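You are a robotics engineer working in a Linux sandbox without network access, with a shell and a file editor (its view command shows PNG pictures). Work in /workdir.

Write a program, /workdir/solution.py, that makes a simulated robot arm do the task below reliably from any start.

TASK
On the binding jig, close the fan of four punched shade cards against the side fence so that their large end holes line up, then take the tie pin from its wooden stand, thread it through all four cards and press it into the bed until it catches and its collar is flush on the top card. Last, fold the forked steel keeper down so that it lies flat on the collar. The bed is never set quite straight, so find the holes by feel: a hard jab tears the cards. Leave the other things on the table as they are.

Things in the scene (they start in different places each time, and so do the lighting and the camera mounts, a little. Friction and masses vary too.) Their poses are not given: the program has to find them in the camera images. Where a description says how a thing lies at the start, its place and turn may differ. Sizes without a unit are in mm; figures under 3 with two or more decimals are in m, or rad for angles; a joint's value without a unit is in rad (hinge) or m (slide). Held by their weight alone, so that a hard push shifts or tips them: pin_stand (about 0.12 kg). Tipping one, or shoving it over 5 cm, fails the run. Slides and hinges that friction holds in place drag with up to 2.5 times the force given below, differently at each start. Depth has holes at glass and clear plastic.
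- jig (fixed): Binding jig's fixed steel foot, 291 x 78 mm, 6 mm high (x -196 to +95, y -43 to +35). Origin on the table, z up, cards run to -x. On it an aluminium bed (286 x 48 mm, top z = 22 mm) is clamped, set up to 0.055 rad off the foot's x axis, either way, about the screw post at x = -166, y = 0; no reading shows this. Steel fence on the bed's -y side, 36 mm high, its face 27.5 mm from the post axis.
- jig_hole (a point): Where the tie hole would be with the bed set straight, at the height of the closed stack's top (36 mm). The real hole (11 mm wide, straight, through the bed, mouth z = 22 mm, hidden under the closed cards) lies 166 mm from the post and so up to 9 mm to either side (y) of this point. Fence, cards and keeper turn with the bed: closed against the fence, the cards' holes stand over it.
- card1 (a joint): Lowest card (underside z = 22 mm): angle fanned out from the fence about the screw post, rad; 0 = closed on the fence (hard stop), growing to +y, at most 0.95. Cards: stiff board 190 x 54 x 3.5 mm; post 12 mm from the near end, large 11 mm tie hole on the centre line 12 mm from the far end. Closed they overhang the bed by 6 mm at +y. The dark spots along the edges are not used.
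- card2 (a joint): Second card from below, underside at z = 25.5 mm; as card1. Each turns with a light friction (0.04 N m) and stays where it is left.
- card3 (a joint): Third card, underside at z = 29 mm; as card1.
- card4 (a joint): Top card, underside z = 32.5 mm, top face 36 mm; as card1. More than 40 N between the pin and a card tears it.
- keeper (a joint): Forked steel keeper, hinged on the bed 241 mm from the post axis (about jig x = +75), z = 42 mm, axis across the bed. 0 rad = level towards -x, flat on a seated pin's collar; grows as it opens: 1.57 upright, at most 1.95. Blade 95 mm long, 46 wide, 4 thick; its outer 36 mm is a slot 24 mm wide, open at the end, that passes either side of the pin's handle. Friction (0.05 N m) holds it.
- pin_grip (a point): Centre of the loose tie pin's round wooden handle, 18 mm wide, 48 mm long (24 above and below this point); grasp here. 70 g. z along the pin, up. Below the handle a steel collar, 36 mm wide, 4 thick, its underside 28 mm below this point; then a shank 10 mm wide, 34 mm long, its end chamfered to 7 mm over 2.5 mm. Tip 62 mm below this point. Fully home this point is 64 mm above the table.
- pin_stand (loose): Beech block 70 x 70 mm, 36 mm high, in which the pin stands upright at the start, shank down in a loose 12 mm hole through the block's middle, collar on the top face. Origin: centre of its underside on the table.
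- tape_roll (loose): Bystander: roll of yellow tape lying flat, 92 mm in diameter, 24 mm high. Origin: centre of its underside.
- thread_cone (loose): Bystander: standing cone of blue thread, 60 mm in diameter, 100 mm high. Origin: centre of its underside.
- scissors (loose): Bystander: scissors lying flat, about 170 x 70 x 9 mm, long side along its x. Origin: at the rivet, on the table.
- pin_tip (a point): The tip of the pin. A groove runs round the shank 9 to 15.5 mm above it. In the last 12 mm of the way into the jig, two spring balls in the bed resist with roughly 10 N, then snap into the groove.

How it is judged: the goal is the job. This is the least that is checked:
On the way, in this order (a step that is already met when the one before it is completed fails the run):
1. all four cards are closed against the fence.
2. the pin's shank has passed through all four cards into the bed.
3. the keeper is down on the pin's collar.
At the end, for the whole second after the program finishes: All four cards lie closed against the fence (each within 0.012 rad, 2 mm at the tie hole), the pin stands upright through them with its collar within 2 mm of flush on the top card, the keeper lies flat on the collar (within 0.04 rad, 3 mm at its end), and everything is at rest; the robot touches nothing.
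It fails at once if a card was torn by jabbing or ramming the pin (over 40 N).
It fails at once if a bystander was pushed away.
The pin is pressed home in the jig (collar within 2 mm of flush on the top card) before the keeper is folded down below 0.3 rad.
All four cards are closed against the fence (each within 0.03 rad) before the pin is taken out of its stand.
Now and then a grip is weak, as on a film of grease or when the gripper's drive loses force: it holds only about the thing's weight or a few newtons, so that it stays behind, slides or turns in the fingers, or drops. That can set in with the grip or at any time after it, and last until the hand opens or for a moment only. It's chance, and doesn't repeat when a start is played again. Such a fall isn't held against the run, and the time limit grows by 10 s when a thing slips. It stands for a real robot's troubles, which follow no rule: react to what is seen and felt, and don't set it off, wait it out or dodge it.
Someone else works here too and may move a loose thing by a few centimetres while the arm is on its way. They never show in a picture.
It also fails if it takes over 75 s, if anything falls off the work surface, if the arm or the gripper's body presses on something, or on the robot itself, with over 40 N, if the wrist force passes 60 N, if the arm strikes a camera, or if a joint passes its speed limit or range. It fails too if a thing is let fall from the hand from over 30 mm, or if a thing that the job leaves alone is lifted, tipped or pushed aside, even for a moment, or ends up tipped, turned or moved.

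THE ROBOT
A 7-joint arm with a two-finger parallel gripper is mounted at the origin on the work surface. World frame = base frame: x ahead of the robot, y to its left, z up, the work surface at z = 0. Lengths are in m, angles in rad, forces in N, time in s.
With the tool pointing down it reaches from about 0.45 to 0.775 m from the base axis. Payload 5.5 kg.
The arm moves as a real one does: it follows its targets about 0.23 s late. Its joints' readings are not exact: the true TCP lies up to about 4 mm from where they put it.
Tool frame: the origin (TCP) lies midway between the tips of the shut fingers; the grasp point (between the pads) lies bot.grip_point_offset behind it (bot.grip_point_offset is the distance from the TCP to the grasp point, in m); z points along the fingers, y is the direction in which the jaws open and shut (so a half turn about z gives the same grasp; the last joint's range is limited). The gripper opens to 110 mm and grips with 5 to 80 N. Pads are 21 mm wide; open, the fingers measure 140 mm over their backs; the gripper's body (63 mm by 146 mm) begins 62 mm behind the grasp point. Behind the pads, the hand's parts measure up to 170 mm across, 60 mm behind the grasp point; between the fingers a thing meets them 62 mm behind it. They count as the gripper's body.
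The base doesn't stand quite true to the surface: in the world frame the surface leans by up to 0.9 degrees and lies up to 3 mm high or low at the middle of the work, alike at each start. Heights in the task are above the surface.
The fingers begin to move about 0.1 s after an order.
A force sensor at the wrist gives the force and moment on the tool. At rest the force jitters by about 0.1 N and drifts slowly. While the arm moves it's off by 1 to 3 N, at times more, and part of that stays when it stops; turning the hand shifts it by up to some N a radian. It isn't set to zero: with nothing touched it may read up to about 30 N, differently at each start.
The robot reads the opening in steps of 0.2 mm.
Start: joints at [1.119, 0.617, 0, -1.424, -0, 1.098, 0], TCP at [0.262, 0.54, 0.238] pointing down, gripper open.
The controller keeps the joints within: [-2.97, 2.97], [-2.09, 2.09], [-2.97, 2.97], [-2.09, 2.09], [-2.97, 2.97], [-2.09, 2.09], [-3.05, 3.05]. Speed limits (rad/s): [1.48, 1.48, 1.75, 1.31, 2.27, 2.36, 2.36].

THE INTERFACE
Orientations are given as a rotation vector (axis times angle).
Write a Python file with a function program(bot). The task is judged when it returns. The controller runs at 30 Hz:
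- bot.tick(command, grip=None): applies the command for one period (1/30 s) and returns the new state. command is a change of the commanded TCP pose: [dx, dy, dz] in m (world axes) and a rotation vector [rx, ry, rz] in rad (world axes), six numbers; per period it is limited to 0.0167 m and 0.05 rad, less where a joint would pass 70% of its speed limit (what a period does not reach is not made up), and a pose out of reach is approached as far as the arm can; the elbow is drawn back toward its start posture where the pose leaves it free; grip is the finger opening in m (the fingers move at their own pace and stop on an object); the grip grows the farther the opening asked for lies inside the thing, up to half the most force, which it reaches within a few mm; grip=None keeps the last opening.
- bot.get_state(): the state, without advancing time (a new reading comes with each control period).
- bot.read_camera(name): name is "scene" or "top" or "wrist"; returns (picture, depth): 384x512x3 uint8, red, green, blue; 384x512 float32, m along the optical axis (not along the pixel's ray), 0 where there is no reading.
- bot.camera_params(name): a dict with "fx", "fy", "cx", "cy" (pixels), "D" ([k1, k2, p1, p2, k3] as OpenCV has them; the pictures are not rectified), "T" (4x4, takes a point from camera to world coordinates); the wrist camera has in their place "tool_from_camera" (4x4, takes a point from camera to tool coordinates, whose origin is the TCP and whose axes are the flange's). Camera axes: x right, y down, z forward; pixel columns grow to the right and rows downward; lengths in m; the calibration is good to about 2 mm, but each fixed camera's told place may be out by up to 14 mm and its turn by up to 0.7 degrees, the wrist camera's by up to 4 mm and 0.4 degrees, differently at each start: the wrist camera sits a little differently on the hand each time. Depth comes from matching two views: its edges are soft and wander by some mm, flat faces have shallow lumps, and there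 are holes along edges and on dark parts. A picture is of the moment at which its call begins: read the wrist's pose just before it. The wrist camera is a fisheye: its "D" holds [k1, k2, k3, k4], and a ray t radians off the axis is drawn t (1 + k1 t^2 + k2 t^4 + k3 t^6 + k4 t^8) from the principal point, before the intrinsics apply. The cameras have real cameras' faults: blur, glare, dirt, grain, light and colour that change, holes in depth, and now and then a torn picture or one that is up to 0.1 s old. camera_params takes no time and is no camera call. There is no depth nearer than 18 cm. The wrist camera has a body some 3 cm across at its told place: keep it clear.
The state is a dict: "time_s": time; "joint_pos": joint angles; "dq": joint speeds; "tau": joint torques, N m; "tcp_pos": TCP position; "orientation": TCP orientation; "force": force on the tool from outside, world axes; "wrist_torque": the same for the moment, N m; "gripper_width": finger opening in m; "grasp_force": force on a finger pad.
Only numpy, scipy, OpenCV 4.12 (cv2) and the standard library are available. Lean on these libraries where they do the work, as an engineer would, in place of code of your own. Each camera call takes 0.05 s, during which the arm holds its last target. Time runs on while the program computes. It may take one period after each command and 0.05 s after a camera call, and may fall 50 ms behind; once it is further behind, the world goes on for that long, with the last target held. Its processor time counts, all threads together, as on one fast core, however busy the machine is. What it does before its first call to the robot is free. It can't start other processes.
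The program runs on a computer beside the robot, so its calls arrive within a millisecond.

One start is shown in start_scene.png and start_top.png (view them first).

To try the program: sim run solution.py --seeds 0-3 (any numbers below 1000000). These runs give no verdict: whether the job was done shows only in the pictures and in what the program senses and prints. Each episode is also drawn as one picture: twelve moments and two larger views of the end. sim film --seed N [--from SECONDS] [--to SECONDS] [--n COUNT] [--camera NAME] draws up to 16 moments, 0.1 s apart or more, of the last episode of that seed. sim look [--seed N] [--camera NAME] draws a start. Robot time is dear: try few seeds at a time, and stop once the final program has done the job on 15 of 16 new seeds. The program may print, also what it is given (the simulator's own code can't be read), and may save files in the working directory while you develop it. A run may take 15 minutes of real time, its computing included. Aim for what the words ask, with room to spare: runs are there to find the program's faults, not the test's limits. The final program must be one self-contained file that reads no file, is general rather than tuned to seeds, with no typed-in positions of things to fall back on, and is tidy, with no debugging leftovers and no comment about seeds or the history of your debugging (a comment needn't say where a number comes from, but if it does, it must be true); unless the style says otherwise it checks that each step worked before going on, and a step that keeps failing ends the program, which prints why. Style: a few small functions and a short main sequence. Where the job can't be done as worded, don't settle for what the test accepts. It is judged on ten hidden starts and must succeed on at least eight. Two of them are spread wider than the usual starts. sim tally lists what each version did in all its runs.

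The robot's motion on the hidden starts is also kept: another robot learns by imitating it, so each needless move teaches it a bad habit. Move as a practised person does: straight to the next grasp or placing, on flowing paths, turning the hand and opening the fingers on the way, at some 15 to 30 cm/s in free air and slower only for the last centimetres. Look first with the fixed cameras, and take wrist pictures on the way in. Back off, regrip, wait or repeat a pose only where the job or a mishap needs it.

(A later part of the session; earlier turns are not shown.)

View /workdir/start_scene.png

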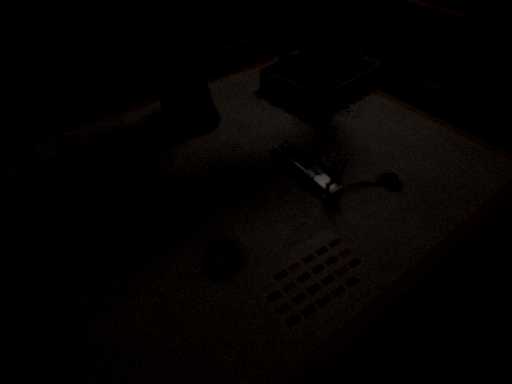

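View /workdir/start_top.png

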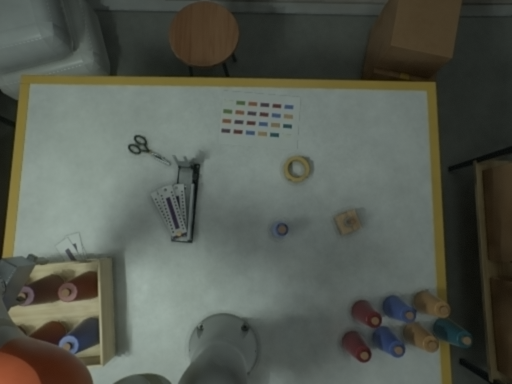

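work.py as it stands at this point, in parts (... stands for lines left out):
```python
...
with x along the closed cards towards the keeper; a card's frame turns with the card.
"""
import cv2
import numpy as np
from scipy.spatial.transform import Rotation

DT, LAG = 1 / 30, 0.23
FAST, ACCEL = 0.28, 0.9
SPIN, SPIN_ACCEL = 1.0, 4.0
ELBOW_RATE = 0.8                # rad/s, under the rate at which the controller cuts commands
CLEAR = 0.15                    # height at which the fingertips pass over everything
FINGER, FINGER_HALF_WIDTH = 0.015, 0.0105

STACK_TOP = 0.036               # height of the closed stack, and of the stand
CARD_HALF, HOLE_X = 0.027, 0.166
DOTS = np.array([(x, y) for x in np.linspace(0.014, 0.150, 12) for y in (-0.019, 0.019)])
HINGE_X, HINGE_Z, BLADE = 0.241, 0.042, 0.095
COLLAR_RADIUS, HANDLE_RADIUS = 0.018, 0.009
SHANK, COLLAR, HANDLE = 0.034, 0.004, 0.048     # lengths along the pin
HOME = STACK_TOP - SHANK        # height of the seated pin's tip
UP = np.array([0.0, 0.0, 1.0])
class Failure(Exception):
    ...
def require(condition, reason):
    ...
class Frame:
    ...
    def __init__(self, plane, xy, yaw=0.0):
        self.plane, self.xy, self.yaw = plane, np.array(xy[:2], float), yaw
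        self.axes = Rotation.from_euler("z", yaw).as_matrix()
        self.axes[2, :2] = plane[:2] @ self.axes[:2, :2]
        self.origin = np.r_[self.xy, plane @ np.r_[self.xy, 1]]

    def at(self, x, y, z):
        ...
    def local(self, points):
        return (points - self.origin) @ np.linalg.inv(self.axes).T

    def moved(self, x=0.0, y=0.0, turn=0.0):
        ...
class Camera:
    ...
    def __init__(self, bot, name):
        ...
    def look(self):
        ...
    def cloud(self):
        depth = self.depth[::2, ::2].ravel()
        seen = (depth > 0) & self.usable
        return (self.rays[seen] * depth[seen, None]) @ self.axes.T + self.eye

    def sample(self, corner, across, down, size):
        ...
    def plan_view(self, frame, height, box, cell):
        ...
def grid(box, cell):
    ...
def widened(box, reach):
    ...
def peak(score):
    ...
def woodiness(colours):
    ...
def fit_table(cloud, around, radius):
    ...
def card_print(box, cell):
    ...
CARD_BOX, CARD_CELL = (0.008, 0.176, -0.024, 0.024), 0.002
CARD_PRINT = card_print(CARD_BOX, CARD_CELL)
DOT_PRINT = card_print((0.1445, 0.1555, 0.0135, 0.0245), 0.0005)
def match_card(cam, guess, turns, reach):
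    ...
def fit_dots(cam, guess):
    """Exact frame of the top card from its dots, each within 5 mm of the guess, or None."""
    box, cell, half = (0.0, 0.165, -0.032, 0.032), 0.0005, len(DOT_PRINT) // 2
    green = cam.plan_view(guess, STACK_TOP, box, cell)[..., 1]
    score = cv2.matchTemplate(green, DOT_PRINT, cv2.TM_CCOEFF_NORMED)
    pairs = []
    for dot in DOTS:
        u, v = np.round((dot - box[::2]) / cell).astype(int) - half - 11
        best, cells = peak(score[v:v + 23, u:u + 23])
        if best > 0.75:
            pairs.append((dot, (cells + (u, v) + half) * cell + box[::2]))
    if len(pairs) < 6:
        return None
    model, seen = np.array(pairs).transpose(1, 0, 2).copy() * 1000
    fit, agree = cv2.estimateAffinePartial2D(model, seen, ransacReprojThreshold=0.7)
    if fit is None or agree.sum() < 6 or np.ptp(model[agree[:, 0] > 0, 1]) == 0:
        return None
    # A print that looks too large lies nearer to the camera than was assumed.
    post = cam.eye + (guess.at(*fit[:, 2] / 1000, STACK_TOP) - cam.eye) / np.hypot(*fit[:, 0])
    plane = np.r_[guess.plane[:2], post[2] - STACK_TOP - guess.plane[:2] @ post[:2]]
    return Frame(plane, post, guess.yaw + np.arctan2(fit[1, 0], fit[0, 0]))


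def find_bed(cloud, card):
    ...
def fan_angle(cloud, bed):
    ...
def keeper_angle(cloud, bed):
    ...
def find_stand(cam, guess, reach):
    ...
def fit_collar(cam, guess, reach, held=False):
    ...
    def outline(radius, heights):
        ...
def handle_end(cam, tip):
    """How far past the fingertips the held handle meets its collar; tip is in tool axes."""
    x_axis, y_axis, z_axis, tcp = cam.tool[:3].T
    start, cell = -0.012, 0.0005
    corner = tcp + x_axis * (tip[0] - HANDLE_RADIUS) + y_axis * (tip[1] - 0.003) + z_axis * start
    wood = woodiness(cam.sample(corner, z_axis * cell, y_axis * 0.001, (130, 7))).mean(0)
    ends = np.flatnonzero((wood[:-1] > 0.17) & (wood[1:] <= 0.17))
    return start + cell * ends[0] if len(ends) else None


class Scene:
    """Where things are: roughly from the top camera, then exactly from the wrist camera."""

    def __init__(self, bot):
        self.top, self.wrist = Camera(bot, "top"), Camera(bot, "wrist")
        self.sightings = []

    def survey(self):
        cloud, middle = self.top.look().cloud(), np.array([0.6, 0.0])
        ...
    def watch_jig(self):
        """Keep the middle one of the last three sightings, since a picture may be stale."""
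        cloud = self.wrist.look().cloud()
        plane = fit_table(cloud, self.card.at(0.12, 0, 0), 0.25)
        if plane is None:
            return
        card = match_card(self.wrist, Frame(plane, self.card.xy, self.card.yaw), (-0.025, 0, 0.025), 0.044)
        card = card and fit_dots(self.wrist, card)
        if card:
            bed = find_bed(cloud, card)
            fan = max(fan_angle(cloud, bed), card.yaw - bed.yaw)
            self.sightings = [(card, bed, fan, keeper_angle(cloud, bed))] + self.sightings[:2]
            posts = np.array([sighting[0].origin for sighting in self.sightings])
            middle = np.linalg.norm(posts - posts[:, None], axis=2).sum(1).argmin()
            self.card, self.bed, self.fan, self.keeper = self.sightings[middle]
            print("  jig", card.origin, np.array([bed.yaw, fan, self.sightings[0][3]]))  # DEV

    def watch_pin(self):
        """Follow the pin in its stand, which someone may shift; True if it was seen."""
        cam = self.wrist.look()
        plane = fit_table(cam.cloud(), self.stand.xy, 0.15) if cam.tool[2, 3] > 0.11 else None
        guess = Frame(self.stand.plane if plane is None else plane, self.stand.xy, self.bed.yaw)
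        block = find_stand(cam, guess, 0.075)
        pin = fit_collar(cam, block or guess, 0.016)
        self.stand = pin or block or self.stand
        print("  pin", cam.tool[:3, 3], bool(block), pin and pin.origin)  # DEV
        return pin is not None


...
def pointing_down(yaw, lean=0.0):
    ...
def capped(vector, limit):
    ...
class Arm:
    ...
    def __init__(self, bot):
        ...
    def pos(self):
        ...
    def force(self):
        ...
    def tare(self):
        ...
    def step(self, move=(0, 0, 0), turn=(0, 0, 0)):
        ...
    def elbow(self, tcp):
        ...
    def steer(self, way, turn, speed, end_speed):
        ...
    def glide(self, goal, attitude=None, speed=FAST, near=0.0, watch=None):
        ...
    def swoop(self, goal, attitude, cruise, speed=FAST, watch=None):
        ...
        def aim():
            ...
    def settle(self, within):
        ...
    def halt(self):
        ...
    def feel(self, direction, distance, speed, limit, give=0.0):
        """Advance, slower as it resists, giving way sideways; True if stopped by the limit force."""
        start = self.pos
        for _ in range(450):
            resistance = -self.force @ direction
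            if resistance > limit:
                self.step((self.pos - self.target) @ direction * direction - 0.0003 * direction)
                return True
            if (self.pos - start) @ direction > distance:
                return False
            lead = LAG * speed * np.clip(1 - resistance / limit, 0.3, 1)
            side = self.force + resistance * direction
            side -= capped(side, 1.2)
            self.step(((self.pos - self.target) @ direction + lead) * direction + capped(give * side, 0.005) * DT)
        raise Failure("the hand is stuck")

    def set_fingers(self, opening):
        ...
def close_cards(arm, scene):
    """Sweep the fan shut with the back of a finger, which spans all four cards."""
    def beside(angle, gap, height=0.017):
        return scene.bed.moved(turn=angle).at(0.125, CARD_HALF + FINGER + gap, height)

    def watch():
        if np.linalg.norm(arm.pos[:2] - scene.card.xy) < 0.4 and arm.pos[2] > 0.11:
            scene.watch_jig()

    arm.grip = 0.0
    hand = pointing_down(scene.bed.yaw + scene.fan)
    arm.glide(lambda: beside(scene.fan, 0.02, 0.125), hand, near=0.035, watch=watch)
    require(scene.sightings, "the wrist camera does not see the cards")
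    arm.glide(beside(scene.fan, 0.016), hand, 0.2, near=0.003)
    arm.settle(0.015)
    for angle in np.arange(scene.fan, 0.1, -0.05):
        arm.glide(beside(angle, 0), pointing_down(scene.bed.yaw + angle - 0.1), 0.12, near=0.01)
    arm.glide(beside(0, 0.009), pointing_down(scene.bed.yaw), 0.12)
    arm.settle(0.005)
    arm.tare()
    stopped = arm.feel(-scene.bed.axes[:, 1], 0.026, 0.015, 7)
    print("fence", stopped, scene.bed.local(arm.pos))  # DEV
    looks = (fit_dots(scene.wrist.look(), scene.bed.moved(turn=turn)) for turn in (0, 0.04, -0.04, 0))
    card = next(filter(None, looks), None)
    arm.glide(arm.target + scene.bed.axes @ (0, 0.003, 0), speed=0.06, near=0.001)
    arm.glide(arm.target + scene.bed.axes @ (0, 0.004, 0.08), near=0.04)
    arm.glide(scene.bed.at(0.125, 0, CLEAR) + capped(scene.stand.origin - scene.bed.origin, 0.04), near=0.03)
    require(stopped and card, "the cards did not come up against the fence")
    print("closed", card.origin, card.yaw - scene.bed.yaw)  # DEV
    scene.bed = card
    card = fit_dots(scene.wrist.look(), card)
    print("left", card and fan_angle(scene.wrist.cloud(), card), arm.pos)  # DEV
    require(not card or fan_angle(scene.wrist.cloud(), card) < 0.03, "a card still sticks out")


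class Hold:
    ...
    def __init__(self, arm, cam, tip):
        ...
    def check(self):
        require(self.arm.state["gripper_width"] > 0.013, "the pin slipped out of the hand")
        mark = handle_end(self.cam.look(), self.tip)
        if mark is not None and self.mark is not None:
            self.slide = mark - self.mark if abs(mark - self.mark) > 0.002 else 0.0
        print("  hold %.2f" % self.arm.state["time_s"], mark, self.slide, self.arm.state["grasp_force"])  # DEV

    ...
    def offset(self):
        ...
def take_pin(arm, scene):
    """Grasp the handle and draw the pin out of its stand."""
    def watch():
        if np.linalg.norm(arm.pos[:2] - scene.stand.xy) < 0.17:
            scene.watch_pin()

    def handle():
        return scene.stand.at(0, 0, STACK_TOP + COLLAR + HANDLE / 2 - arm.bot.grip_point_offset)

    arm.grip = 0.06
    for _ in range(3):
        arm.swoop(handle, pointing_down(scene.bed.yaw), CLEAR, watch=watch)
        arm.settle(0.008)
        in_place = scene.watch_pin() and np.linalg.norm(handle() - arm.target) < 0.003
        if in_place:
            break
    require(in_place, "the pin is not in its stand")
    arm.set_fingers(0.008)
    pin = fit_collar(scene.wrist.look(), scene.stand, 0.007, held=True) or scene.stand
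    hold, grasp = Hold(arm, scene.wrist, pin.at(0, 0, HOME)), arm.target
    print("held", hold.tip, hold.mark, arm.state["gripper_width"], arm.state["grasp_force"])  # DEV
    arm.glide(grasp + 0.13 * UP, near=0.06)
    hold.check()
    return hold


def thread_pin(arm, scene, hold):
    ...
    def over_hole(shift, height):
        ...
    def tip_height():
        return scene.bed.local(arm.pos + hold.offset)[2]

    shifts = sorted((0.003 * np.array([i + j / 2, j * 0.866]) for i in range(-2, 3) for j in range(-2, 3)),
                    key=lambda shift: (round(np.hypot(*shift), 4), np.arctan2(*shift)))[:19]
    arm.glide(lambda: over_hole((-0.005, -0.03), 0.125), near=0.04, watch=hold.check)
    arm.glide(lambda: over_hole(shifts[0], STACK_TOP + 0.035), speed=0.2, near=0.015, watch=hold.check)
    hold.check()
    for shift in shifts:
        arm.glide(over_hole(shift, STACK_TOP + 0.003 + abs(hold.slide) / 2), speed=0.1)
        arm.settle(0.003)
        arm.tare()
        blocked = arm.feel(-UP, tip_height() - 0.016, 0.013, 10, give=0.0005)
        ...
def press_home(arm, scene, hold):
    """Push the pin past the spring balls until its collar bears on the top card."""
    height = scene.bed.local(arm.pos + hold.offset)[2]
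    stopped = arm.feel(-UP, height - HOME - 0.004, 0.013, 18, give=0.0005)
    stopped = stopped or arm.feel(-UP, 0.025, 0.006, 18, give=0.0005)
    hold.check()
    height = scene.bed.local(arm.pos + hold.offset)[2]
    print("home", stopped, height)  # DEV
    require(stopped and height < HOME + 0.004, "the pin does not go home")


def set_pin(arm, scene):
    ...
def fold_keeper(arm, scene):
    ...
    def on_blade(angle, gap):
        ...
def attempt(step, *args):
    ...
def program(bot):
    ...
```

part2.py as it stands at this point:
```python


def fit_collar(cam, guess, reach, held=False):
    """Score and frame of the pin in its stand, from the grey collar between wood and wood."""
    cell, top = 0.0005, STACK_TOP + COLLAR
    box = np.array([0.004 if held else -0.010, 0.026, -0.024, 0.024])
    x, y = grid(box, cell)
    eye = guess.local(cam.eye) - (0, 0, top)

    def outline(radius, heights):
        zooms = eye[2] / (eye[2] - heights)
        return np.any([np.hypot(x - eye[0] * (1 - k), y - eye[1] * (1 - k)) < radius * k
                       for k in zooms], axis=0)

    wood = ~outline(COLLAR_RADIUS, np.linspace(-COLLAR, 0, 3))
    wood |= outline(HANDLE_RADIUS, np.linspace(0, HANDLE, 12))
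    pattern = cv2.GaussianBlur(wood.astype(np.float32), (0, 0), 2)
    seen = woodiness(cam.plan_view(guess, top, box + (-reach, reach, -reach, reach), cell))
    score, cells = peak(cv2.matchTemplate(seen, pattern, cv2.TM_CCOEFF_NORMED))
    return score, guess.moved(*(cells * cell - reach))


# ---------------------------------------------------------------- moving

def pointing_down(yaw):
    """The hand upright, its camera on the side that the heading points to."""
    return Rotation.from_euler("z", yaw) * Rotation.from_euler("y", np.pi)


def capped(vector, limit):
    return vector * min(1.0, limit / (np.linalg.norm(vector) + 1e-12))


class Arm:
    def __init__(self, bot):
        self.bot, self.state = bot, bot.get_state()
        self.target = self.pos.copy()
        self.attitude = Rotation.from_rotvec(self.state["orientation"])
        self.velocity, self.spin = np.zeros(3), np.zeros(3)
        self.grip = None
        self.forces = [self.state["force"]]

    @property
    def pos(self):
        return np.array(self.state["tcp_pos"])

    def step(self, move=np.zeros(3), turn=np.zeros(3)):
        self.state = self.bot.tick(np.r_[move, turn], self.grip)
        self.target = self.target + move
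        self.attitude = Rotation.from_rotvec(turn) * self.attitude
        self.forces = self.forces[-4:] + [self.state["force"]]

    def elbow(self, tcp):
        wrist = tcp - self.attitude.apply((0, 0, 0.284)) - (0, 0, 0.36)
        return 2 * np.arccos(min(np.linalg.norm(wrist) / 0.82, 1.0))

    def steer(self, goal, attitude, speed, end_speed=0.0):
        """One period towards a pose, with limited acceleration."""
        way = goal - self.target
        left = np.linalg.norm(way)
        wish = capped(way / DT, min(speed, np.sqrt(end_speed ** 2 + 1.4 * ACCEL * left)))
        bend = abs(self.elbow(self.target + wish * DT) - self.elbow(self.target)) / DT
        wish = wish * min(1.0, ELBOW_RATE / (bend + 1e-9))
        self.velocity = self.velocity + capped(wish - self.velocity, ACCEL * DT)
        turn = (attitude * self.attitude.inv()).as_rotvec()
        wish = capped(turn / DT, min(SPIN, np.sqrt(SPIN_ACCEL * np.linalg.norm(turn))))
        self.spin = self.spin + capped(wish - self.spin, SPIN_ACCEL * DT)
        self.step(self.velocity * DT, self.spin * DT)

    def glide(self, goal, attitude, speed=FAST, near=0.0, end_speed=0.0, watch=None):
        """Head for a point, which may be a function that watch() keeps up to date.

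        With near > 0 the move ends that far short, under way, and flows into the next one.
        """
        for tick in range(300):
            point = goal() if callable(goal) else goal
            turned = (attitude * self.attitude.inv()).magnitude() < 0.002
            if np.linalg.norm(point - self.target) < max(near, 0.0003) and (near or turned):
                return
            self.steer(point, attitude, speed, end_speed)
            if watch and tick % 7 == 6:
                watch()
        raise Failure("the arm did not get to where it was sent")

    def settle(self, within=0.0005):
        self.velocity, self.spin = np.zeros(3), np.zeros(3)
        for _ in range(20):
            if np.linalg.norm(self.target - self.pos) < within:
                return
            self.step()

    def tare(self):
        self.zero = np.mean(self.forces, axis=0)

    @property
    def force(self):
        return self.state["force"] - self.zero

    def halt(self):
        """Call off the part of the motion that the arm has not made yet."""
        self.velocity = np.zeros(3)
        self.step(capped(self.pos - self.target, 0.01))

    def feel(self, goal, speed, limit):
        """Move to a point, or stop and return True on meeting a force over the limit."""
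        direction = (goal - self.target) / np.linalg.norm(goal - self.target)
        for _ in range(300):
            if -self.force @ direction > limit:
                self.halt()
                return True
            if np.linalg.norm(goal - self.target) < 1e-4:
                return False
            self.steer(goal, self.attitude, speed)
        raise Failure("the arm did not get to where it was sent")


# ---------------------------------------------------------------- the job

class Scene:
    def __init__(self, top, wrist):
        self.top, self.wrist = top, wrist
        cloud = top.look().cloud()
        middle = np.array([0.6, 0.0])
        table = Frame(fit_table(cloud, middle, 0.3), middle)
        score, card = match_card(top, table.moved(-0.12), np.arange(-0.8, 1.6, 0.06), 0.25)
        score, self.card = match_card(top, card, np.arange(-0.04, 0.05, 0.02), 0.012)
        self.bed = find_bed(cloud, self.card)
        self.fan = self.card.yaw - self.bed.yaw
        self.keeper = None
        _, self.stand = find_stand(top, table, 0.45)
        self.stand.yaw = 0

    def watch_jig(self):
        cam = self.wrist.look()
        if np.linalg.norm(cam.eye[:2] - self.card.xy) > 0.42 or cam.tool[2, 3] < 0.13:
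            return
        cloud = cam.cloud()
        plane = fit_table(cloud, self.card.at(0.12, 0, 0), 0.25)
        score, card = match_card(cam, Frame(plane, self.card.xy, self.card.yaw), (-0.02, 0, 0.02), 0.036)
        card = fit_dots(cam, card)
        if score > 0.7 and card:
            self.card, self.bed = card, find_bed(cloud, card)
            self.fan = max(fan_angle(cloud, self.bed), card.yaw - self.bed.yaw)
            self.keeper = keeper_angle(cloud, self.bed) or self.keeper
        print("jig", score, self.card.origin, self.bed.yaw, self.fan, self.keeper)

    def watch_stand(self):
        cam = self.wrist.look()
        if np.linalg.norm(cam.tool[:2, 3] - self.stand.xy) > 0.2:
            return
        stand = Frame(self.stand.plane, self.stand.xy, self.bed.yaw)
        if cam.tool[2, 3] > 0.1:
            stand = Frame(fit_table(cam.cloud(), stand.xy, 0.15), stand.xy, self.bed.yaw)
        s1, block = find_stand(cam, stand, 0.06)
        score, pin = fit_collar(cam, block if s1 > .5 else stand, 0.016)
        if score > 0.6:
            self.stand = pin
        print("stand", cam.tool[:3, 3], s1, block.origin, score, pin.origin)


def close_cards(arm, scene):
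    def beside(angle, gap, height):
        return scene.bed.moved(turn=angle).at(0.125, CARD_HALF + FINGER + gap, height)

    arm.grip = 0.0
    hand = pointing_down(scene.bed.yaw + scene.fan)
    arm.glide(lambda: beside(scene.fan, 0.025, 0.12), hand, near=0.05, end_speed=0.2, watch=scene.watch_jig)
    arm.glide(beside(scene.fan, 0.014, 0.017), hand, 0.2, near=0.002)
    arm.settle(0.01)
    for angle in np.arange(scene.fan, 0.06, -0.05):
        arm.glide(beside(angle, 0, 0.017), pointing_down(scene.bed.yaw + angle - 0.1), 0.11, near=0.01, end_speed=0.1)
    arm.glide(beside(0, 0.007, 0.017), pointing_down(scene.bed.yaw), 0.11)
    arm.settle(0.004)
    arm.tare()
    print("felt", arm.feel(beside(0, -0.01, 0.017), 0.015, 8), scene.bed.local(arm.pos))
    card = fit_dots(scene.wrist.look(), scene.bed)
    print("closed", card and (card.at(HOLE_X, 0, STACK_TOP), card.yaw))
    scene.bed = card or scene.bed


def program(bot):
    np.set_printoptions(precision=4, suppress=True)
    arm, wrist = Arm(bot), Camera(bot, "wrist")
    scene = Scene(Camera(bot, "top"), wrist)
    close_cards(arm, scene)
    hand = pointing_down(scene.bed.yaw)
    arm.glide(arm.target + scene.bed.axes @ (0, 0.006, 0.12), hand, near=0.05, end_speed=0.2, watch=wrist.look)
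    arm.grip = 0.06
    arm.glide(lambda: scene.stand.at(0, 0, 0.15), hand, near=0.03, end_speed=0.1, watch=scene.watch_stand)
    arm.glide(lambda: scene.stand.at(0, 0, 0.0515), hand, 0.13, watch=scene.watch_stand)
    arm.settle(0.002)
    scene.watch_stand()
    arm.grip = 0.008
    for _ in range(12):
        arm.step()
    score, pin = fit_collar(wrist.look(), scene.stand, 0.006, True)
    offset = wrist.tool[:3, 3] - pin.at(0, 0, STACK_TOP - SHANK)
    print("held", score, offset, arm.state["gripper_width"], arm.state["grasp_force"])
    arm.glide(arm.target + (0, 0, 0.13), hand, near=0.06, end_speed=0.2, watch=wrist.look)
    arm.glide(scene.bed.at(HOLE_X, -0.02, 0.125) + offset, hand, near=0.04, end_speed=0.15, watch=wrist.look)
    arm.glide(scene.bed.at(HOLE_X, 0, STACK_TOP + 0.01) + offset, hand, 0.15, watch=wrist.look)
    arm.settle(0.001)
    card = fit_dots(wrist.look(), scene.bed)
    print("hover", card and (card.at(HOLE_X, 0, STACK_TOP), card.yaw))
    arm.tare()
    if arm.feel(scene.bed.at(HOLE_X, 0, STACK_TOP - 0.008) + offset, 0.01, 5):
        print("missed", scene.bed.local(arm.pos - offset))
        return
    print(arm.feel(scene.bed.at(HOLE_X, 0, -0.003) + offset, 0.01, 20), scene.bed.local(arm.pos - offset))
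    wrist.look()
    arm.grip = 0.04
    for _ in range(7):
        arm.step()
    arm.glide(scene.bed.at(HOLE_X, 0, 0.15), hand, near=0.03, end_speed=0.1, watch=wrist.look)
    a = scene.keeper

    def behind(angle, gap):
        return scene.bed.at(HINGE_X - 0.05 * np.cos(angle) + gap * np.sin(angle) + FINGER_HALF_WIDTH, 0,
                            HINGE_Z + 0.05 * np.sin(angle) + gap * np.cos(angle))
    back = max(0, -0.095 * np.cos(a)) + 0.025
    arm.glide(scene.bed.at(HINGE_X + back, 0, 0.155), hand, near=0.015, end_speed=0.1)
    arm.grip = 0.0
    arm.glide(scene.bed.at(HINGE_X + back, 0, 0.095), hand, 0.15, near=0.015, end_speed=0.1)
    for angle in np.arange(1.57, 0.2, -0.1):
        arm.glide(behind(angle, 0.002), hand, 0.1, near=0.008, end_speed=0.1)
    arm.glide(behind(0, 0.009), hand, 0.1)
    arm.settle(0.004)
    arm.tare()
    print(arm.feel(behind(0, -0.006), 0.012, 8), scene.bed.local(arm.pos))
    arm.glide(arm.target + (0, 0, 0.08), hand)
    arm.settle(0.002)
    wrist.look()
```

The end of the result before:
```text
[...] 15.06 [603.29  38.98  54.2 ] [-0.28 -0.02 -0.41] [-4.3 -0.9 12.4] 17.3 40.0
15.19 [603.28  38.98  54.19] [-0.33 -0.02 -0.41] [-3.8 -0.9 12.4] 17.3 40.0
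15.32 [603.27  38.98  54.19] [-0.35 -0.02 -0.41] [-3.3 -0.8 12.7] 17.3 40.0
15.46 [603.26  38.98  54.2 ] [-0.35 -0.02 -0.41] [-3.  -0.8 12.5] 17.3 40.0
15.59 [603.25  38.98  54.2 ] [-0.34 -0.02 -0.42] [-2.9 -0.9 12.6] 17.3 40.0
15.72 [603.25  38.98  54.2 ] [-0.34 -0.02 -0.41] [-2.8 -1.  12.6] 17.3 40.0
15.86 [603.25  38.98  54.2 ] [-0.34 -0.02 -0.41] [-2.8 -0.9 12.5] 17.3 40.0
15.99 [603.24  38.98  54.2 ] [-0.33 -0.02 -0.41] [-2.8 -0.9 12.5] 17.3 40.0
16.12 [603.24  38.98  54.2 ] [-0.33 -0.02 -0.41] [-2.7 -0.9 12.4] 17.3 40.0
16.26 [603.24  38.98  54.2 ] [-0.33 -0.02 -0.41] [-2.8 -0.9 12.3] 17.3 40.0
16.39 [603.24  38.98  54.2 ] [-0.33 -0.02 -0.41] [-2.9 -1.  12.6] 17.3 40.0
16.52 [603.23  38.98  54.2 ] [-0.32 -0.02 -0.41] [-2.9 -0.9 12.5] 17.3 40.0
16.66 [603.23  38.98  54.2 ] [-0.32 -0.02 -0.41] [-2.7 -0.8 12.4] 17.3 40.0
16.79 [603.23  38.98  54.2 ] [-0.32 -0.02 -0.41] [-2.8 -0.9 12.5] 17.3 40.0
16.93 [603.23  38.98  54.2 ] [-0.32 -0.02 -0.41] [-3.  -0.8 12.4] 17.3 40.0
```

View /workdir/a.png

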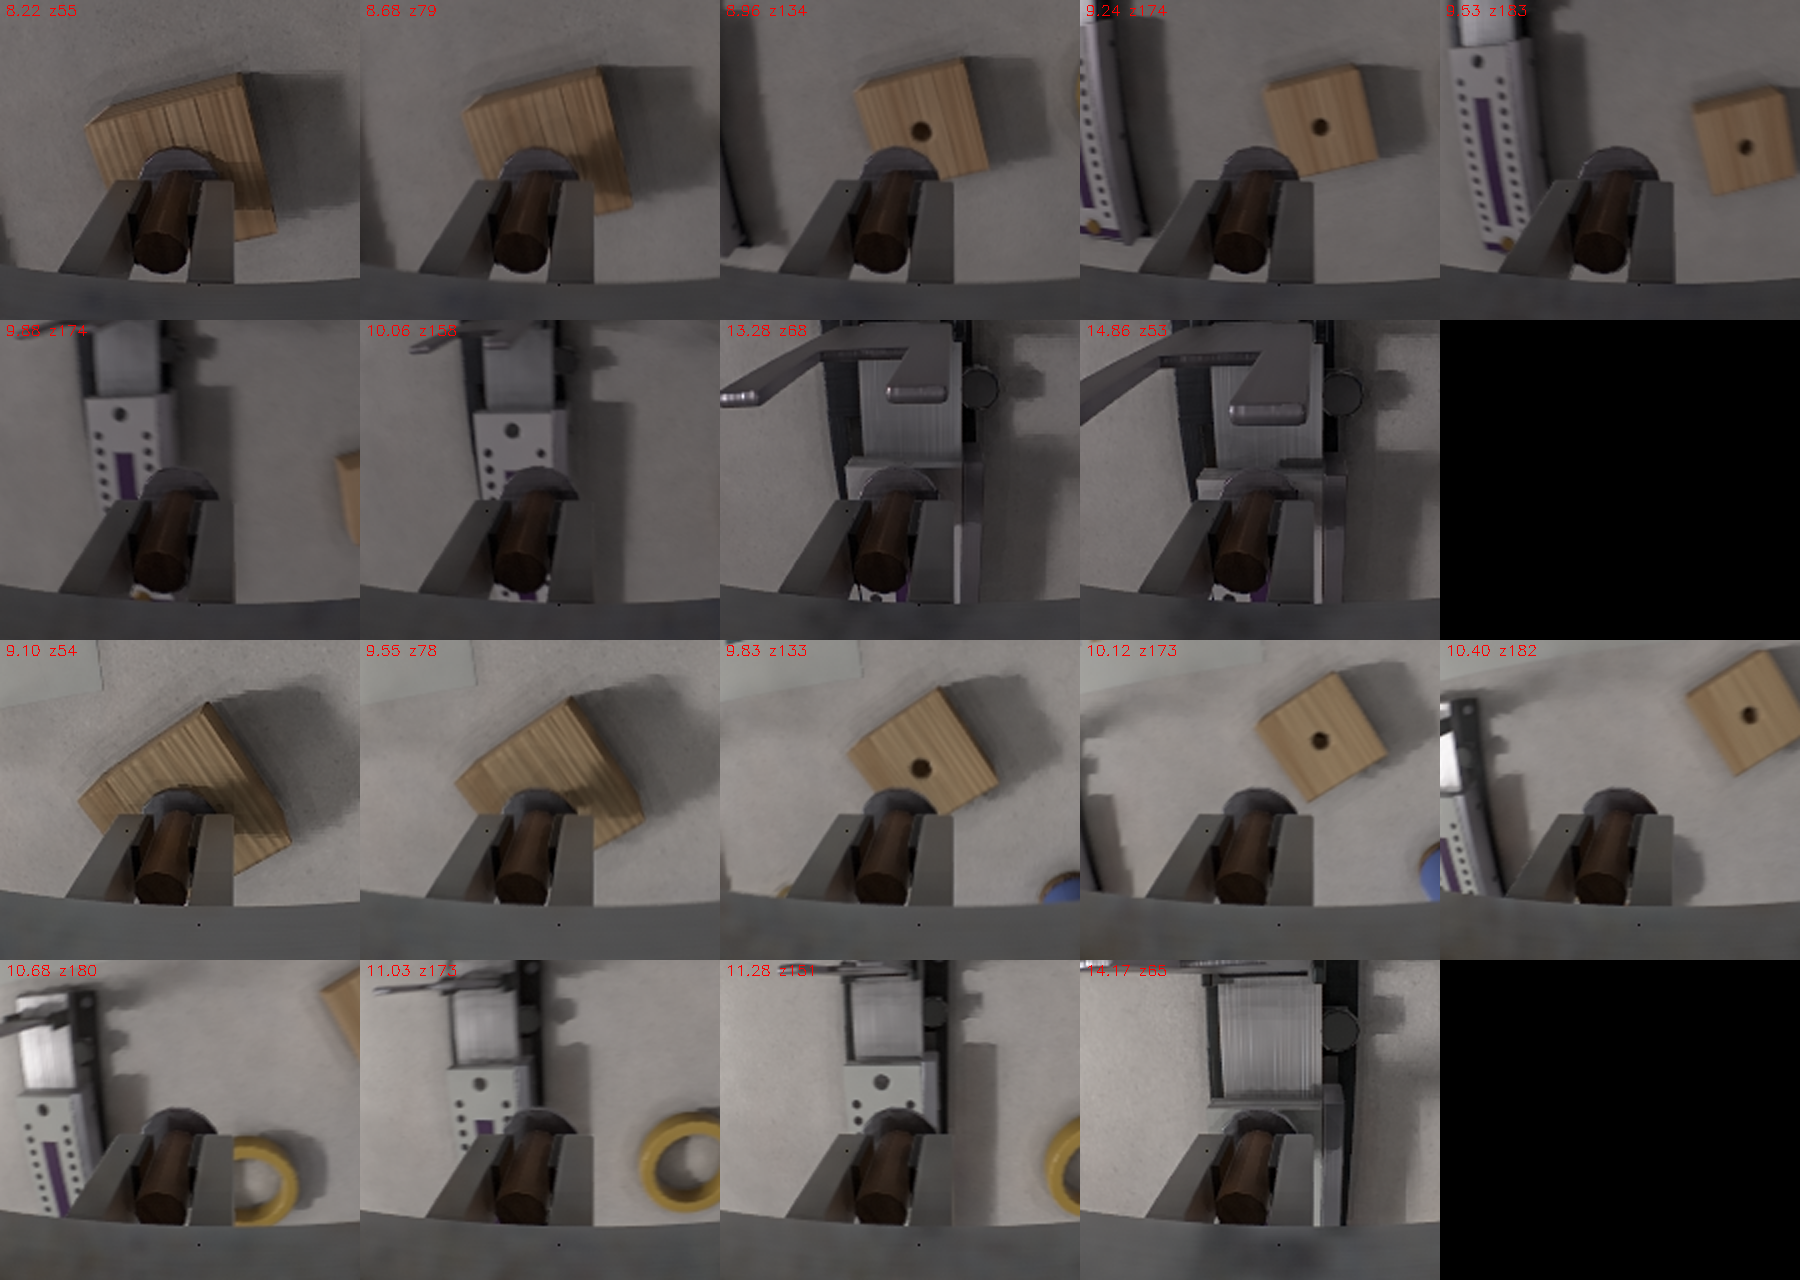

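```bash
cd /workdir; python3 - <<'E'
s=open('work.py').read()
def rep(a,b):
    global s
    assert s.count(a)==1,a
    s=s.replace(a,b)
rep('''        self.axes = Rotation.from_euler("z", yaw).as_matrix()
        self.axes[2, :2] = plane[:2] @ self.axes[:2, :2]
''','''        lean = Rotation.from_rotvec((plane[1], -plane[0], 0))
        self.axes = (lean * Rotation.from_euler("z", yaw)).as_matrix()
''')
rep("@ np.linalg.inv(self.axes).T","@ self.axes")
rep('''    post = cam.eye + (guess.at(*fit[:, 2] / 1000, STACK_TOP) - cam.eye) / np.hypot(*fit[:, 0])
    plane = np.r_[guess.plane[:2], post[2] - STACK_TOP - guess.plane[:2] @ post[:2]]
''','''    post = cam.eye + (guess.at(*fit[:, 2] / 1000, STACK_TOP) - cam.eye) / np.hypot(*fit[:, 0])
    post -= STACK_TOP * guess.axes[:, 2]
    plane = np.r_[guess.plane[:2], post[2] - guess.plane[:2] @ post[:2]]
''')
rep('''    ends = np.flatnonzero((wood[:-1] > 0.17) & (wood[1:] <= 0.17))
    return start + cell * ends[0] if len(ends) else None
''','''    ends = np.arange(16, len(wood) - 24)
    drops = [(wood[:end].mean() + wood[end - 16:end].mean()) / 2 - wood[end:end + 24].mean() for end in ends]
    return start + cell * ends[np.argmax(drops)]
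''')
rep('start, cell = -0.012, 0.0005','start, cell = -0.016, 0.0005')
rep('(130, 7))).mean(0)','(150, 7))).mean(0).clip(0)')
rep('''            lead = LAG * speed * np.clip(1 - resistance / limit, 0.3, 1)
''','''            lead = LAG * speed * np.clip(1 - resistance / limit, 0.3, 1) + max(resistance, 0) / STIFFNESS
''')
rep('FAST, ACCEL =','STIFFNESS = 30000               # N/m, of the arm along the tool\nFAST, ACCEL =')
open('work.py','w').write(s)
E
cat > t4.py <<'E'
import pickle,glob,time
from work import *
np.set_printoptions(precision=1,suppress=True,linewidth=220)
class C:
    def camera_params(s,n): return o['par'][n]
    def read_camera(s,n): return s.p[2]
    def get_state(s): return s.p[1]
for k,ty in (('3376',0),('5825',.0036),('4118',0),('6224',.001),('8522',.001)):
  o=pickle.load(open('d/r%s.pkl'%k,'rb'));b=C();cam=Camera(b,'wrist');r=[]
  for b.p in o['pics']:
    if b.p[0]=='wrist' and b.p[1]['grasp_force']>30: r.append(handle_end(cam.look(),(.0004,ty,.05)))
  print(k,np.array(r)*1000)
  pl=None
  for b.p in o['pics']:
    if b.p[0]=='wrist' and b.p[1]['time_s']<3.2:
        cam.look()
E
python3 t4.py
```

```text
3376 [10.5 10.5 10.  10.5 10.  10.5 10.5 10.  10.5 10.5 10.5]
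5825 [12.  12.5 12.5 12.5 12.5 12.5 13.  12.5 12.5 12.  12.5]
4118 [12.5 12.5 12.5 13.  13.  12.5 12.5 12.5 13. ]
6224 [12.5 12.  12.5 12.5 13.  12.5 12.5 12.5 12.5]
8522 [12.5 13.  13.  12.  13.  13.  13.5 26.5 14.5]
```

```bash
cd /workdir; cat >> t4.py <<'E'
rows=[]
for b.p in o['pics']:
    if b.p[0]=='wrist' and b.p[1]['grasp_force']>30:
        cam.look();x,y,z,t=cam.tool[:3].T
        c=cam.sample(t+x*(-.0086)+y*(-.002)+z*-.016,z*.0005,y*.001,(150,7))
        print(round(b.p[1]['time_s'],2),(woodiness(c).mean(0)[::5]*100).round().astype(int)); print('     ',c[...,1].mean(0)[::5].round().astype(int))
        rows.append(cv2.resize(b.p[2][0][190:270,190:250,::-1],None,fx=3,fy=3))
cv2.imwrite('a.png',np.hstack(rows))
E
python3 t4.py
```

View /workdir/a.png

```text
3376 [10.5 10.5 10.  10.5 10.  10.5 10.5 10.  10.5 10.5 10.5]
5825 [12.  12.5 12.5 12.5 12.5 12.5 13.  12.5 12.5 12.  12.5]
4118 [12.5 12.5 12.5 13.  13.  12.5 12.5 12.5 13. ]
6224 [12.5 12.  12.5 12.5 13.  12.5 12.5 12.5 12.5]
8522 [12.5 13.  13.  12.  13.  13.  13.5 26.5 14.5]
9.1 [34 33 32 30 28 26 25 25 24 23 21 15  7  2  2  2  2  1  0  0  3  9 20 21 23 21 20 21 21 21]
      [36 38 39 40 40 40 40 40 38 37 37 32 25 29 29 34 40 47 51 53 53 43 36 47 52 68 83 84 88 93]
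9.55 [26 26 26 25 24 23 23 22 21 21 20 15  8  3  3  2  1  1  1  1  3  8 13 16 19 20 21 21 21 21]
      [37 38 39 40 42 43 44 45 43 41 37 32 26 28 29 34 39 46 49 50 50 51 63 76 83 86 88 91 93 94]
9.83 [22 21 21 21 21 21 21 21 21 21 20 15  8  3  2  2  2  1  1  1  2  6 11 15 18 20 21 21 20 20]
      [ 37  38  40  41  42  42  44  43  42  40  36  31  27  29  30  34  39  46  49  51  51  54  71  90 100 103 103 103 103 101]
10.12 [24 23 22 21 20 20 19 19 19 19 17 12  6  4  4  3  2  2  1  1  2  2  2  2  3  3  4  4  4  4]
      [ 39  39  40  41  42  43  43  43  41  39  35  33  29  30  31  35  40  47  51  52  53  58  83 118 135 138 138 137 136 135]
10.4 [24 23 23 21 21 20 20 20 20 20 19 15 10  6  6  5  4  3  3  2  2  2  2  2  2  3  3  3  3  3]
      [ 37  38  39  41  41  41  41  41  39  37  33  30  26  28  29  33  38  44  48  50  51  56  81 117 132 136 136 135 135 135]
10.68 [23 22 22 21 20 20 20 19 20 19 18 14 11  7  7  6  5  4  3  2  3  3  2  2  3  3  3  3  3  3]
      [ 38  40  41  42  42  42  42  41  39  37  33  29  23  25  26  29  33  40  45  48  49  55  78 119 138 142 141 141 140 141]
11.03 [24 23 23 21 20 19 18 17 17 17 16 14 11  8  8  7  6  4  3  2  2  2  1  2  3  4  5  5  6  6]
      [36 37 37 39 39 39 39 39 38 36 33 28 20 21 23 26 29 35 42 46 47 54 74 62 51 47 47 47 49 52]
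11.28 [23 22 21 21 21 20 20 20 19 19 19 17 14 10  9  9  7  5  4  3  2  1  0  1  1  2  2  2  1  1]
      [ 35  36  37  38  39  40  40  40  39  38  34  28  21  22  23  26  30  36  42  46  48  52  70  96 101  99 103 123 142 145]
14.17 [22 21 20 20 20 19 20 20 20 20 19 16 12  7  6  5  4  3  2  1  1  0  0  0  0  1  1  1  1  1]
      [41 42 44 46 47 48 48 49 47 45 40 32 19 21 23 26 31 37 44 48 50 61 84 87 80 81 82 72 64 61]
```

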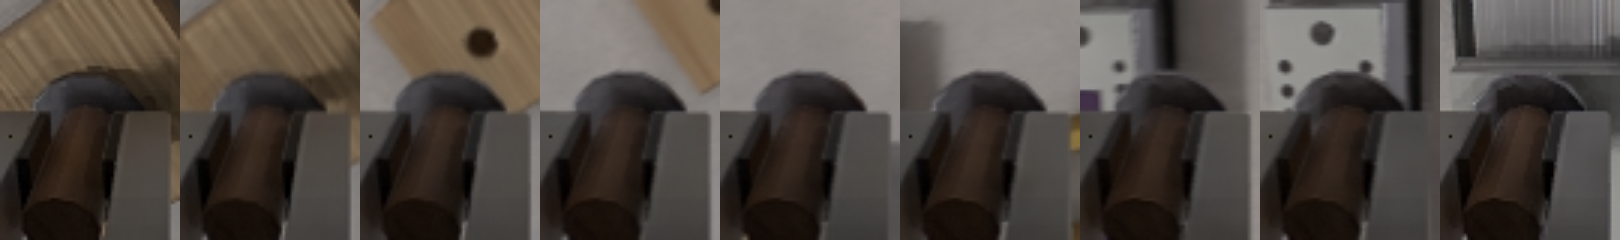

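```bash
cd /workdir; python3 - <<'E'
s=open('work.py').read()
a=s.index("    wood = woodiness(cam.sample(corner, z_axis");b=s.index("\n\nclass Scene")
s=s[:a]+'''    red, _, blue = cam.sample(corner, z_axis * cell, y_axis * 0.001, (150, 7)).mean(0).T
    brown = red - blue
    return start + cell * np.argmax(np.cumsum(np.minimum(brown / max(brown[:24].mean(), 1), 0.7) - 0.55))
'''+s[b:]
open('work.py','w').write(s)
E
python3 t4.py | head -5
```

```text
3376 [ 9.   9.5  9.   9.   9.   9.   9.5  8.5  9.   9.  10. ]
5825 [10.5 11.  11.5 11.5 12.  12.  12.  11.5 11.  11.  10.5]
4118 [11.5 11.5 12.  12.5 12.5 11.5 11.5 11.5 12.5]
6224 [10.  10.5 11.  11.5 11.5 11.5 11.5 11.  11. ]
8522 [10.  11.  11.5 10.5 11.  10.5 10.5 12.  11.5]
```

```bash
cd /workdir; python3 - <<'E'
s=open('work.py').read()
def rep(a,b,n=1):
    global s
    assert s.count(a)==n,a
    s=s.replace(a,b)
rep("abs(mark - self.mark) > 0.002","abs(mark - self.mark) > 0.003")
rep("        if mark is not None and self.mark is not None:\n    ","")
rep('''        print("  hold %.2f" % self.arm.state["time_s"], mark, self.slide, self.arm.state["grasp_force"])  # DEV''','''        print(" h%.1f/%.0f" % ((mark - self.mark) * 1000, self.arm.state["grasp_force"]), end="")  # DEV''')
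rep('''    for _ in range(3):
        arm.swoop(handle, pointing_down(scene.bed.yaw), CLEAR, watch=watch)
''','''    hand = pointing_down(scene.bed.yaw)
    if np.linalg.norm(arm.target[:2] - scene.stand.xy) > 0.04:
        arm.glide(lambda: scene.stand.at(0, 0, CLEAR), hand, near=0.04, watch=watch)
    for _ in range(3):
        arm.swoop(handle, hand, CLEAR, 0.17, watch)
''')
rep("arm.feel(-UP, tip_height()","arm.feel(-scene.bed.axes[:, 2], tip_height()")
rep("arm.feel(-UP, height - HOME","arm.feel(-scene.bed.axes[:, 2], height - HOME")
rep("arm.feel(-UP, 0.025","arm.feel(-scene.bed.axes[:, 2], 0.025")
rep("card) < 0.03,","card) < 0.045,")
rep('''            print("  jig", card.origin, np.array([bed.yaw, fan, self.sightings[0][3]]))  # DEV''','''            print("  jig", card.origin, np.array([bed.yaw, fan, self.sightings[0][3]]), end="")  # DEV''')
rep('''print("  pin", cam.tool[:3, 3], bool(block), pin and pin.origin)''','''print("", bool(block), pin and pin.xy, end="")''')
open('work.py','w').write(s)
E
cat work.py rec.py > dev.py; sim run dev.py --seeds 3-10
```

```text
seed 3: ran (21.99 s, 0.09 s of it while the program computed)
  peaks (forces smoothed over 0.04 s; joint_speed as a share of its limit): {'wrist_N': 18.99, 'joint_speed': 0.55}
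  printed:
      jig [ 0.3959 -0.0224 -0.002 ] [-0.0496  0.605   1.4866]  jig [ 0.396  -0.0224 -0.0007] [-0.0447  0.6     1.4751]  jig [ 0.396  -0.0227  0.0001] [-0.0457  0.6     1.4639]fence True [0.1253 0.0425 0.0171]
    closed [ 0.3961 -0.0265  0.0005] 0.037626769806352135
    left 0.010514327184295912 [0.5262 0.0006 0.0995]
      collar 0.93 True [ 0.4901 -0.2381]  collar 0.93 True [ 0.4895 -0.2379]  collar 0.96 True [ 0.4893 -0.2378]  collar 0.96 True [ 0.4891 -0.2379]  collar 0.95 True [ 0.4888 -0.2379]  collar 0.96held [-0.0003  0.0007  0.05  ] 0.009000000000000001 0.017263999999999998 39.96303008796531
     h0.0/40 h1.5/40 h1.5/40 h1.5/40 h1.5/40 h1.0/40 h1.0/40thread [0. 0.] False [0.1654 0.0003 0.0158] [-1.6641  0.465   0.9719]
     h1.0/40home True 0.000359836081386077
    keeper True 0.04180464650060888 0.0
    log 6224 t=20.7
seed 4: ran (22.47 s, 0.14 s of it while the program computed)
  peaks (forces smoothed over 0.04 s; joint_speed as a share of its limit): {'wrist_N': 17.9, 'joint_speed': 0.58}
  printed:
      jig [ 0.4636  0.0268 -0.0053] [-0.1899  0.645   1.5903]  jig [ 0.4635  0.0267 -0.0044] [-0.1958  0.65    1.6027]  jig [ 0.4633  0.0262 -0.0038] [-0.1909  0.645   1.5994]fence True [0.1253 0.0404 0.0171]
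    closed [ 0.4624  0.0218 -0.0036] 0.029939865093526336
    left 0.01683306103728773 [0.5979 0.0279 0.0964]
      collar 0.90 True [ 0.6591 -0.2935]  collar 0.94 True [ 0.6581 -0.2939]  collar 0.96 True [ 0.6572 -0.2934]  collar 0.96 True [ 0.657  -0.2933]  collar 0.96 True [ 0.6568 -0.2932]  collar 0.93 True [ 0.6565 -0.2932]  collar 0.89held [-0.0007  0.001   0.05  ] 0.0085 0.017263999999999998 39.98926788568497
     h1.0/40 h1.0/40 h1.0/40 h1.0/40 h1.0/40 h1.0/40 h1.5/40 h1.0/40thread [0. 0.] False [0.1658 0.0001 0.0157] [-0.7367  1.3711  0.8394]
     h1.0/40home True 0.0014127574809140212
    keeper True 0.04646092263279589 0.0
    log 8522 t=21.1
seed 5: ran (15.87 s, 0.14 s of it while the program computed)
  peaks (forces smoothed over 0.04 s; joint_speed as a share of its limit): {'wrist_N': 12.96, 'joint_speed': 0.33}
  printed:
      jig [ 0.4367  0.0935 -0.0056] [-0.1571  0.3044  1.7123]  jig [ 0.4369  0.0928 -0.0048] [-0.1484  0.2962  1.7215]  jig [ 0.4373  0.0928 -0.0034] [-0.1582  0.3064  1.95  ]  jig [ 0.4375  0.0929 -0.0025] [-0.1581  0.2925  1.95  ]fence True [0.1253 0.0411 0.0171]
    closed [ 0.4369  0.0901 -0.0034] 0.010667254217779865
    left 0.1798726164469056 [0.5687 0.0996 0.0975]
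    close_cards: a card still sticks out; trying again
    fence True [0.125  0.0425 0.017 ]
    closed [ 0.4369  0.09   -0.0032] 0.0013518421071005982
    left 0.18557770807190044 [0.5683 0.0997 0.0974]
    close_cards: a card still sticks out; trying again
    fence True [0.125  0.0425 0.017 ]
    closed [ 0.437   0.09   -0.0032] 0.00026256092803958464
    left 0.10736658239749869 [0.5683 0.0997 0.0976]
    Stopped: a card still sticks out
    log 0036 t=14.5
seed 6: ran (22.1 s, 0.1 s of it while the program computed)
  peaks (forces smoothed over 0.04 s; joint_speed as a share of its limit): {'wrist_N': 18.15, 'joint_speed': 0.58}
  printed:
      jig [ 0.4432  0.1801 -0.0026] [0.0056 0.54   1.4126]  jig [ 0.4426  0.18   -0.0018] [-0.0259  0.57    1.4365]  jig [ 0.4422  0.1805 -0.0003] [-0.0184  0.56    1.46  ]  jig [0.4421 0.1808 0.001 ] [-0.0193  0.56    1.4138]fence True [0.1253 0.0417 0.0172]
    closed [0.4418 0.1769 0.0013] 0.020531760934789367
    left 0.0023559677223682273 [0.5704 0.206  0.0999]
      collar 0.87 True [ 0.5338 -0.0975]  collar 0.86 True [ 0.5336 -0.0977]  collar 0.91 True [ 0.5331 -0.0977]  collar 0.84 True [ 0.5332 -0.0981]  collar 0.86 True [ 0.5329 -0.0981]  collar 0.84held [-0.0007 -0.0008  0.05  ] 0.0085 0.017263999999999998 40.00688139349222
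     h0.0/40 h0.0/40 h0.5/40 h0.0/40 h-1.5/40 h-1.0/40 h-2.0/40 h0.0/40thread [0. 0.] False [ 0.166  -0.      0.0159] [0.6426 0.0052 0.5113]
     h-0.5/40home True 0.0016426467654810642
    keeper True 0.04021445437635105 0.0
    log 3579 t=20.8
seed 7: ran (11.1 s, 0.1 s of it while the program computed)
  peaks (forces smoothed over 0.04 s; joint_speed as a share of its limit): {'wrist_N': 13.65, 'joint_speed': 0.39}
  printed:
      jig [ 0.3777  0.201  -0.0023] [-0.1514  0.61    1.5582]  jig [ 0.3782  0.2002 -0.0034] [-0.1426  0.6     1.5336]  jig [ 0.3779  0.2005 -0.0029] [-0.1439  0.6     1.5626]  jig [ 0.3777  0.2009 -0.0021] [-0.1469  0.6     1.5452]  jig [ 0.3777  0.2006 -0.0015] [-0.1571  0.61    1.5372]fence True [0.1253 0.0391 0.0171]
    closed [ 0.3783  0.198  -0.0017] 0.011637053263299918
    left 0.002676792883288924 [0.5071 0.2073 0.0984]
      collar 0.94 True [ 0.4251 -0.3176]  collar 0.95 True [ 0.424  -0.3181]  collar 0.94 True [ 0.4233 -0.318 ]  collar 0.95 True [ 0.4229 -0.3178]  collar 0.95 True [ 0.423  -0.3178]  collar 0.94 True [ 0.4228 -0.3177]  collar 0.98held [-0.0005  0.0014  0.0501] 0.0015000000000000013 0.017263999999999998 39.90204646746861
     h22.5/4Stopped: the pin slipped out of the hand
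    log 0754 t=9.8
seed 8: ran (17.12 s, 0.1 s of it while the program computed)
  peaks (forces smoothed over 0.04 s; joint_speed as a share of its limit): {'wrist_N': 10.39, 'joint_speed': 0.33}
  printed:
      jig [ 0.4737 -0.0088  0.0011] [0.1352 0.3492 1.5868]  jig [ 0.4742 -0.0092  0.0012] [0.1342 0.3638 1.6004]  jig [ 0.4743 -0.0096  0.0012] [0.1394 0.3674 1.575 ]  jig [ 0.4744 -0.01    0.0012] [0.1388 0.3554 1.5618]fence True [0.1253 0.0421 0.0171]
    closed [ 0.4745 -0.0113  0.0002] 0.02669673797263658
    left 0.1694531268975612 [0.5996 0.0379 0.1017]
    close_cards: a card still sticks out; trying again
    fence True [0.125  0.0402 0.017 ]
    closed [ 0.4744 -0.0114  0.0002] 0.0004362672325383121
    left 0.377194957033651 [0.5988 0.0377 0.1008]
    close_cards: a card still sticks out; trying again
    fence True [0.125  0.0403 0.017 ]
    closed [ 0.4744 -0.0114  0.0002] 0.00027216279980032954
    left 0.18569293710622037 [0.5987 0.0377 0.1008]
    Stopped: a card still sticks out
    log 1726 t=15.8
seed 9: ran (22.87 s, 0.1 s of it while the program computed)
  peaks (forces smoothed over 0.04 s; joint_speed as a share of its limit): {'wrist_N': 18.19, 'joint_speed': 0.57}
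  printed:
      jig [ 0.4233  0.1004 -0.0044] [0.1563 0.5511 1.5501]  jig [ 0.4226  0.1001 -0.0029] [0.1435 0.5649 1.5371]  jig [ 0.4223  0.1003 -0.0017] [0.1314 0.5701 1.5555]  jig [ 0.4221  0.1001 -0.0012] [0.1359 0.5623 1.4939]fence True [0.1253 0.0424 0.0171]
    closed [ 0.4209  0.0975 -0.0013] 0.01448891744794581
    left 0.004847717297262168 [0.5436 0.1452 0.0992]
      collar 0.95 True [ 0.5592 -0.2998]  collar 0.96 True [ 0.5586 -0.3005]  collar 0.97 True [ 0.5582 -0.3006]  collar 0.97 True [ 0.5578 -0.3006]  collar 0.97 True [ 0.5576 -0.3006]  collar 0.98held [-0.0007 -0.0014  0.05  ] 0.009000000000000001 0.017263999999999998 40.00264065251656
     h0.0/40 h0.5/40 h0.5/40 h0.5/40 h0.5/40 h0.5/40 h0.5/40 h0.5/40 h0.5/40 h0.5/40thread [0. 0.] False [ 0.166  -0.      0.0158] [-0.1018 -0.6953  1.1346]
     h0.0/40home True 0.0015921230509914157
    keeper True 0.0412578751022775 0.0
    log 5318 t=21.6
seed 10: ran (27.58 s, 0.12 s of it while the program computed)
  peaks (forces smoothed over 0.04 s; joint_speed as a share of its limit): {'wrist_N': 18.48, 'joint_speed': 0.59}
  printed:
      jig [ 0.4606  0.0371 -0.0062] [-0.1675  0.5329  1.7847]  jig [ 0.4608  0.038  -0.0046] [-0.1847  0.5548  1.7849]  jig [ 0.4611  0.0381 -0.0036] [-0.185   0.5461  1.7681]  jig [ 0.461   0.0377 -0.0027] [-0.1796  0.5419  1.786 ]fence True [0.1254 0.0404 0.0172]
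    closed [ 0.4612  0.0348 -0.0026] 0.036579247418285055
    left 0.07966618483897898 [0.5931 0.0403 0.0974]
    close_cards: a card still sticks out; trying again
    fence True [0.125  0.0389 0.017 ]
    closed [ 0.4611  0.0347 -0.0026] -9.160893509577162e-05
    left 0.002267399735294751 [0.5926 0.0402 0.0985]
      collar 0.93 True [ 0.5712 -0.2876]  collar 0.94 True [ 0.5707 -0.2875]  collar 0.95 True [ 0.5702 -0.287 ]  collar 0.95 True [ 0.5699 -0.2869]  collar 0.94 True [ 0.5696 -0.2869]  collar 0.92 True [ 0.5691 -0.2869]  collar 0.94held [-0.0006  0.0036  0.0501] 0.009000000000000001 0.017263999999999998 39.98820062624873
     h0.5/40 h0.5/40 h0.5/40 h1.0/40 h0.5/40 h1.0/40 h1.0/40 h0.5/40thread [0. 0.] False [0.1655 0.0002 0.0157] [-1.5327  0.6233  0.5444]
     h0.5/40home True 0.0007345403710576157
    keeper True 0.04498367459705449 0.0
    log 7265 t=26.3
seed 3 drawn, picture: /workdir/pics/film_22_3.png
seed 4 drawn, picture: /workdir/pics/film_22_4.png
seed 5 drawn, picture: /workdir/pics/film_22_5.png
seed 6 drawn, picture: /workdir/pics/film_22_6.png
seed 7 drawn, picture: /workdir/pics/film_22_7.png
seed 8 drawn, picture: /workdir/pics/film_22_8.png
seed 9 drawn, picture: /workdir/pics/film_22_9.png
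seed 10 drawn, picture: /workdir/pics/film_22_10.png
8 run
```

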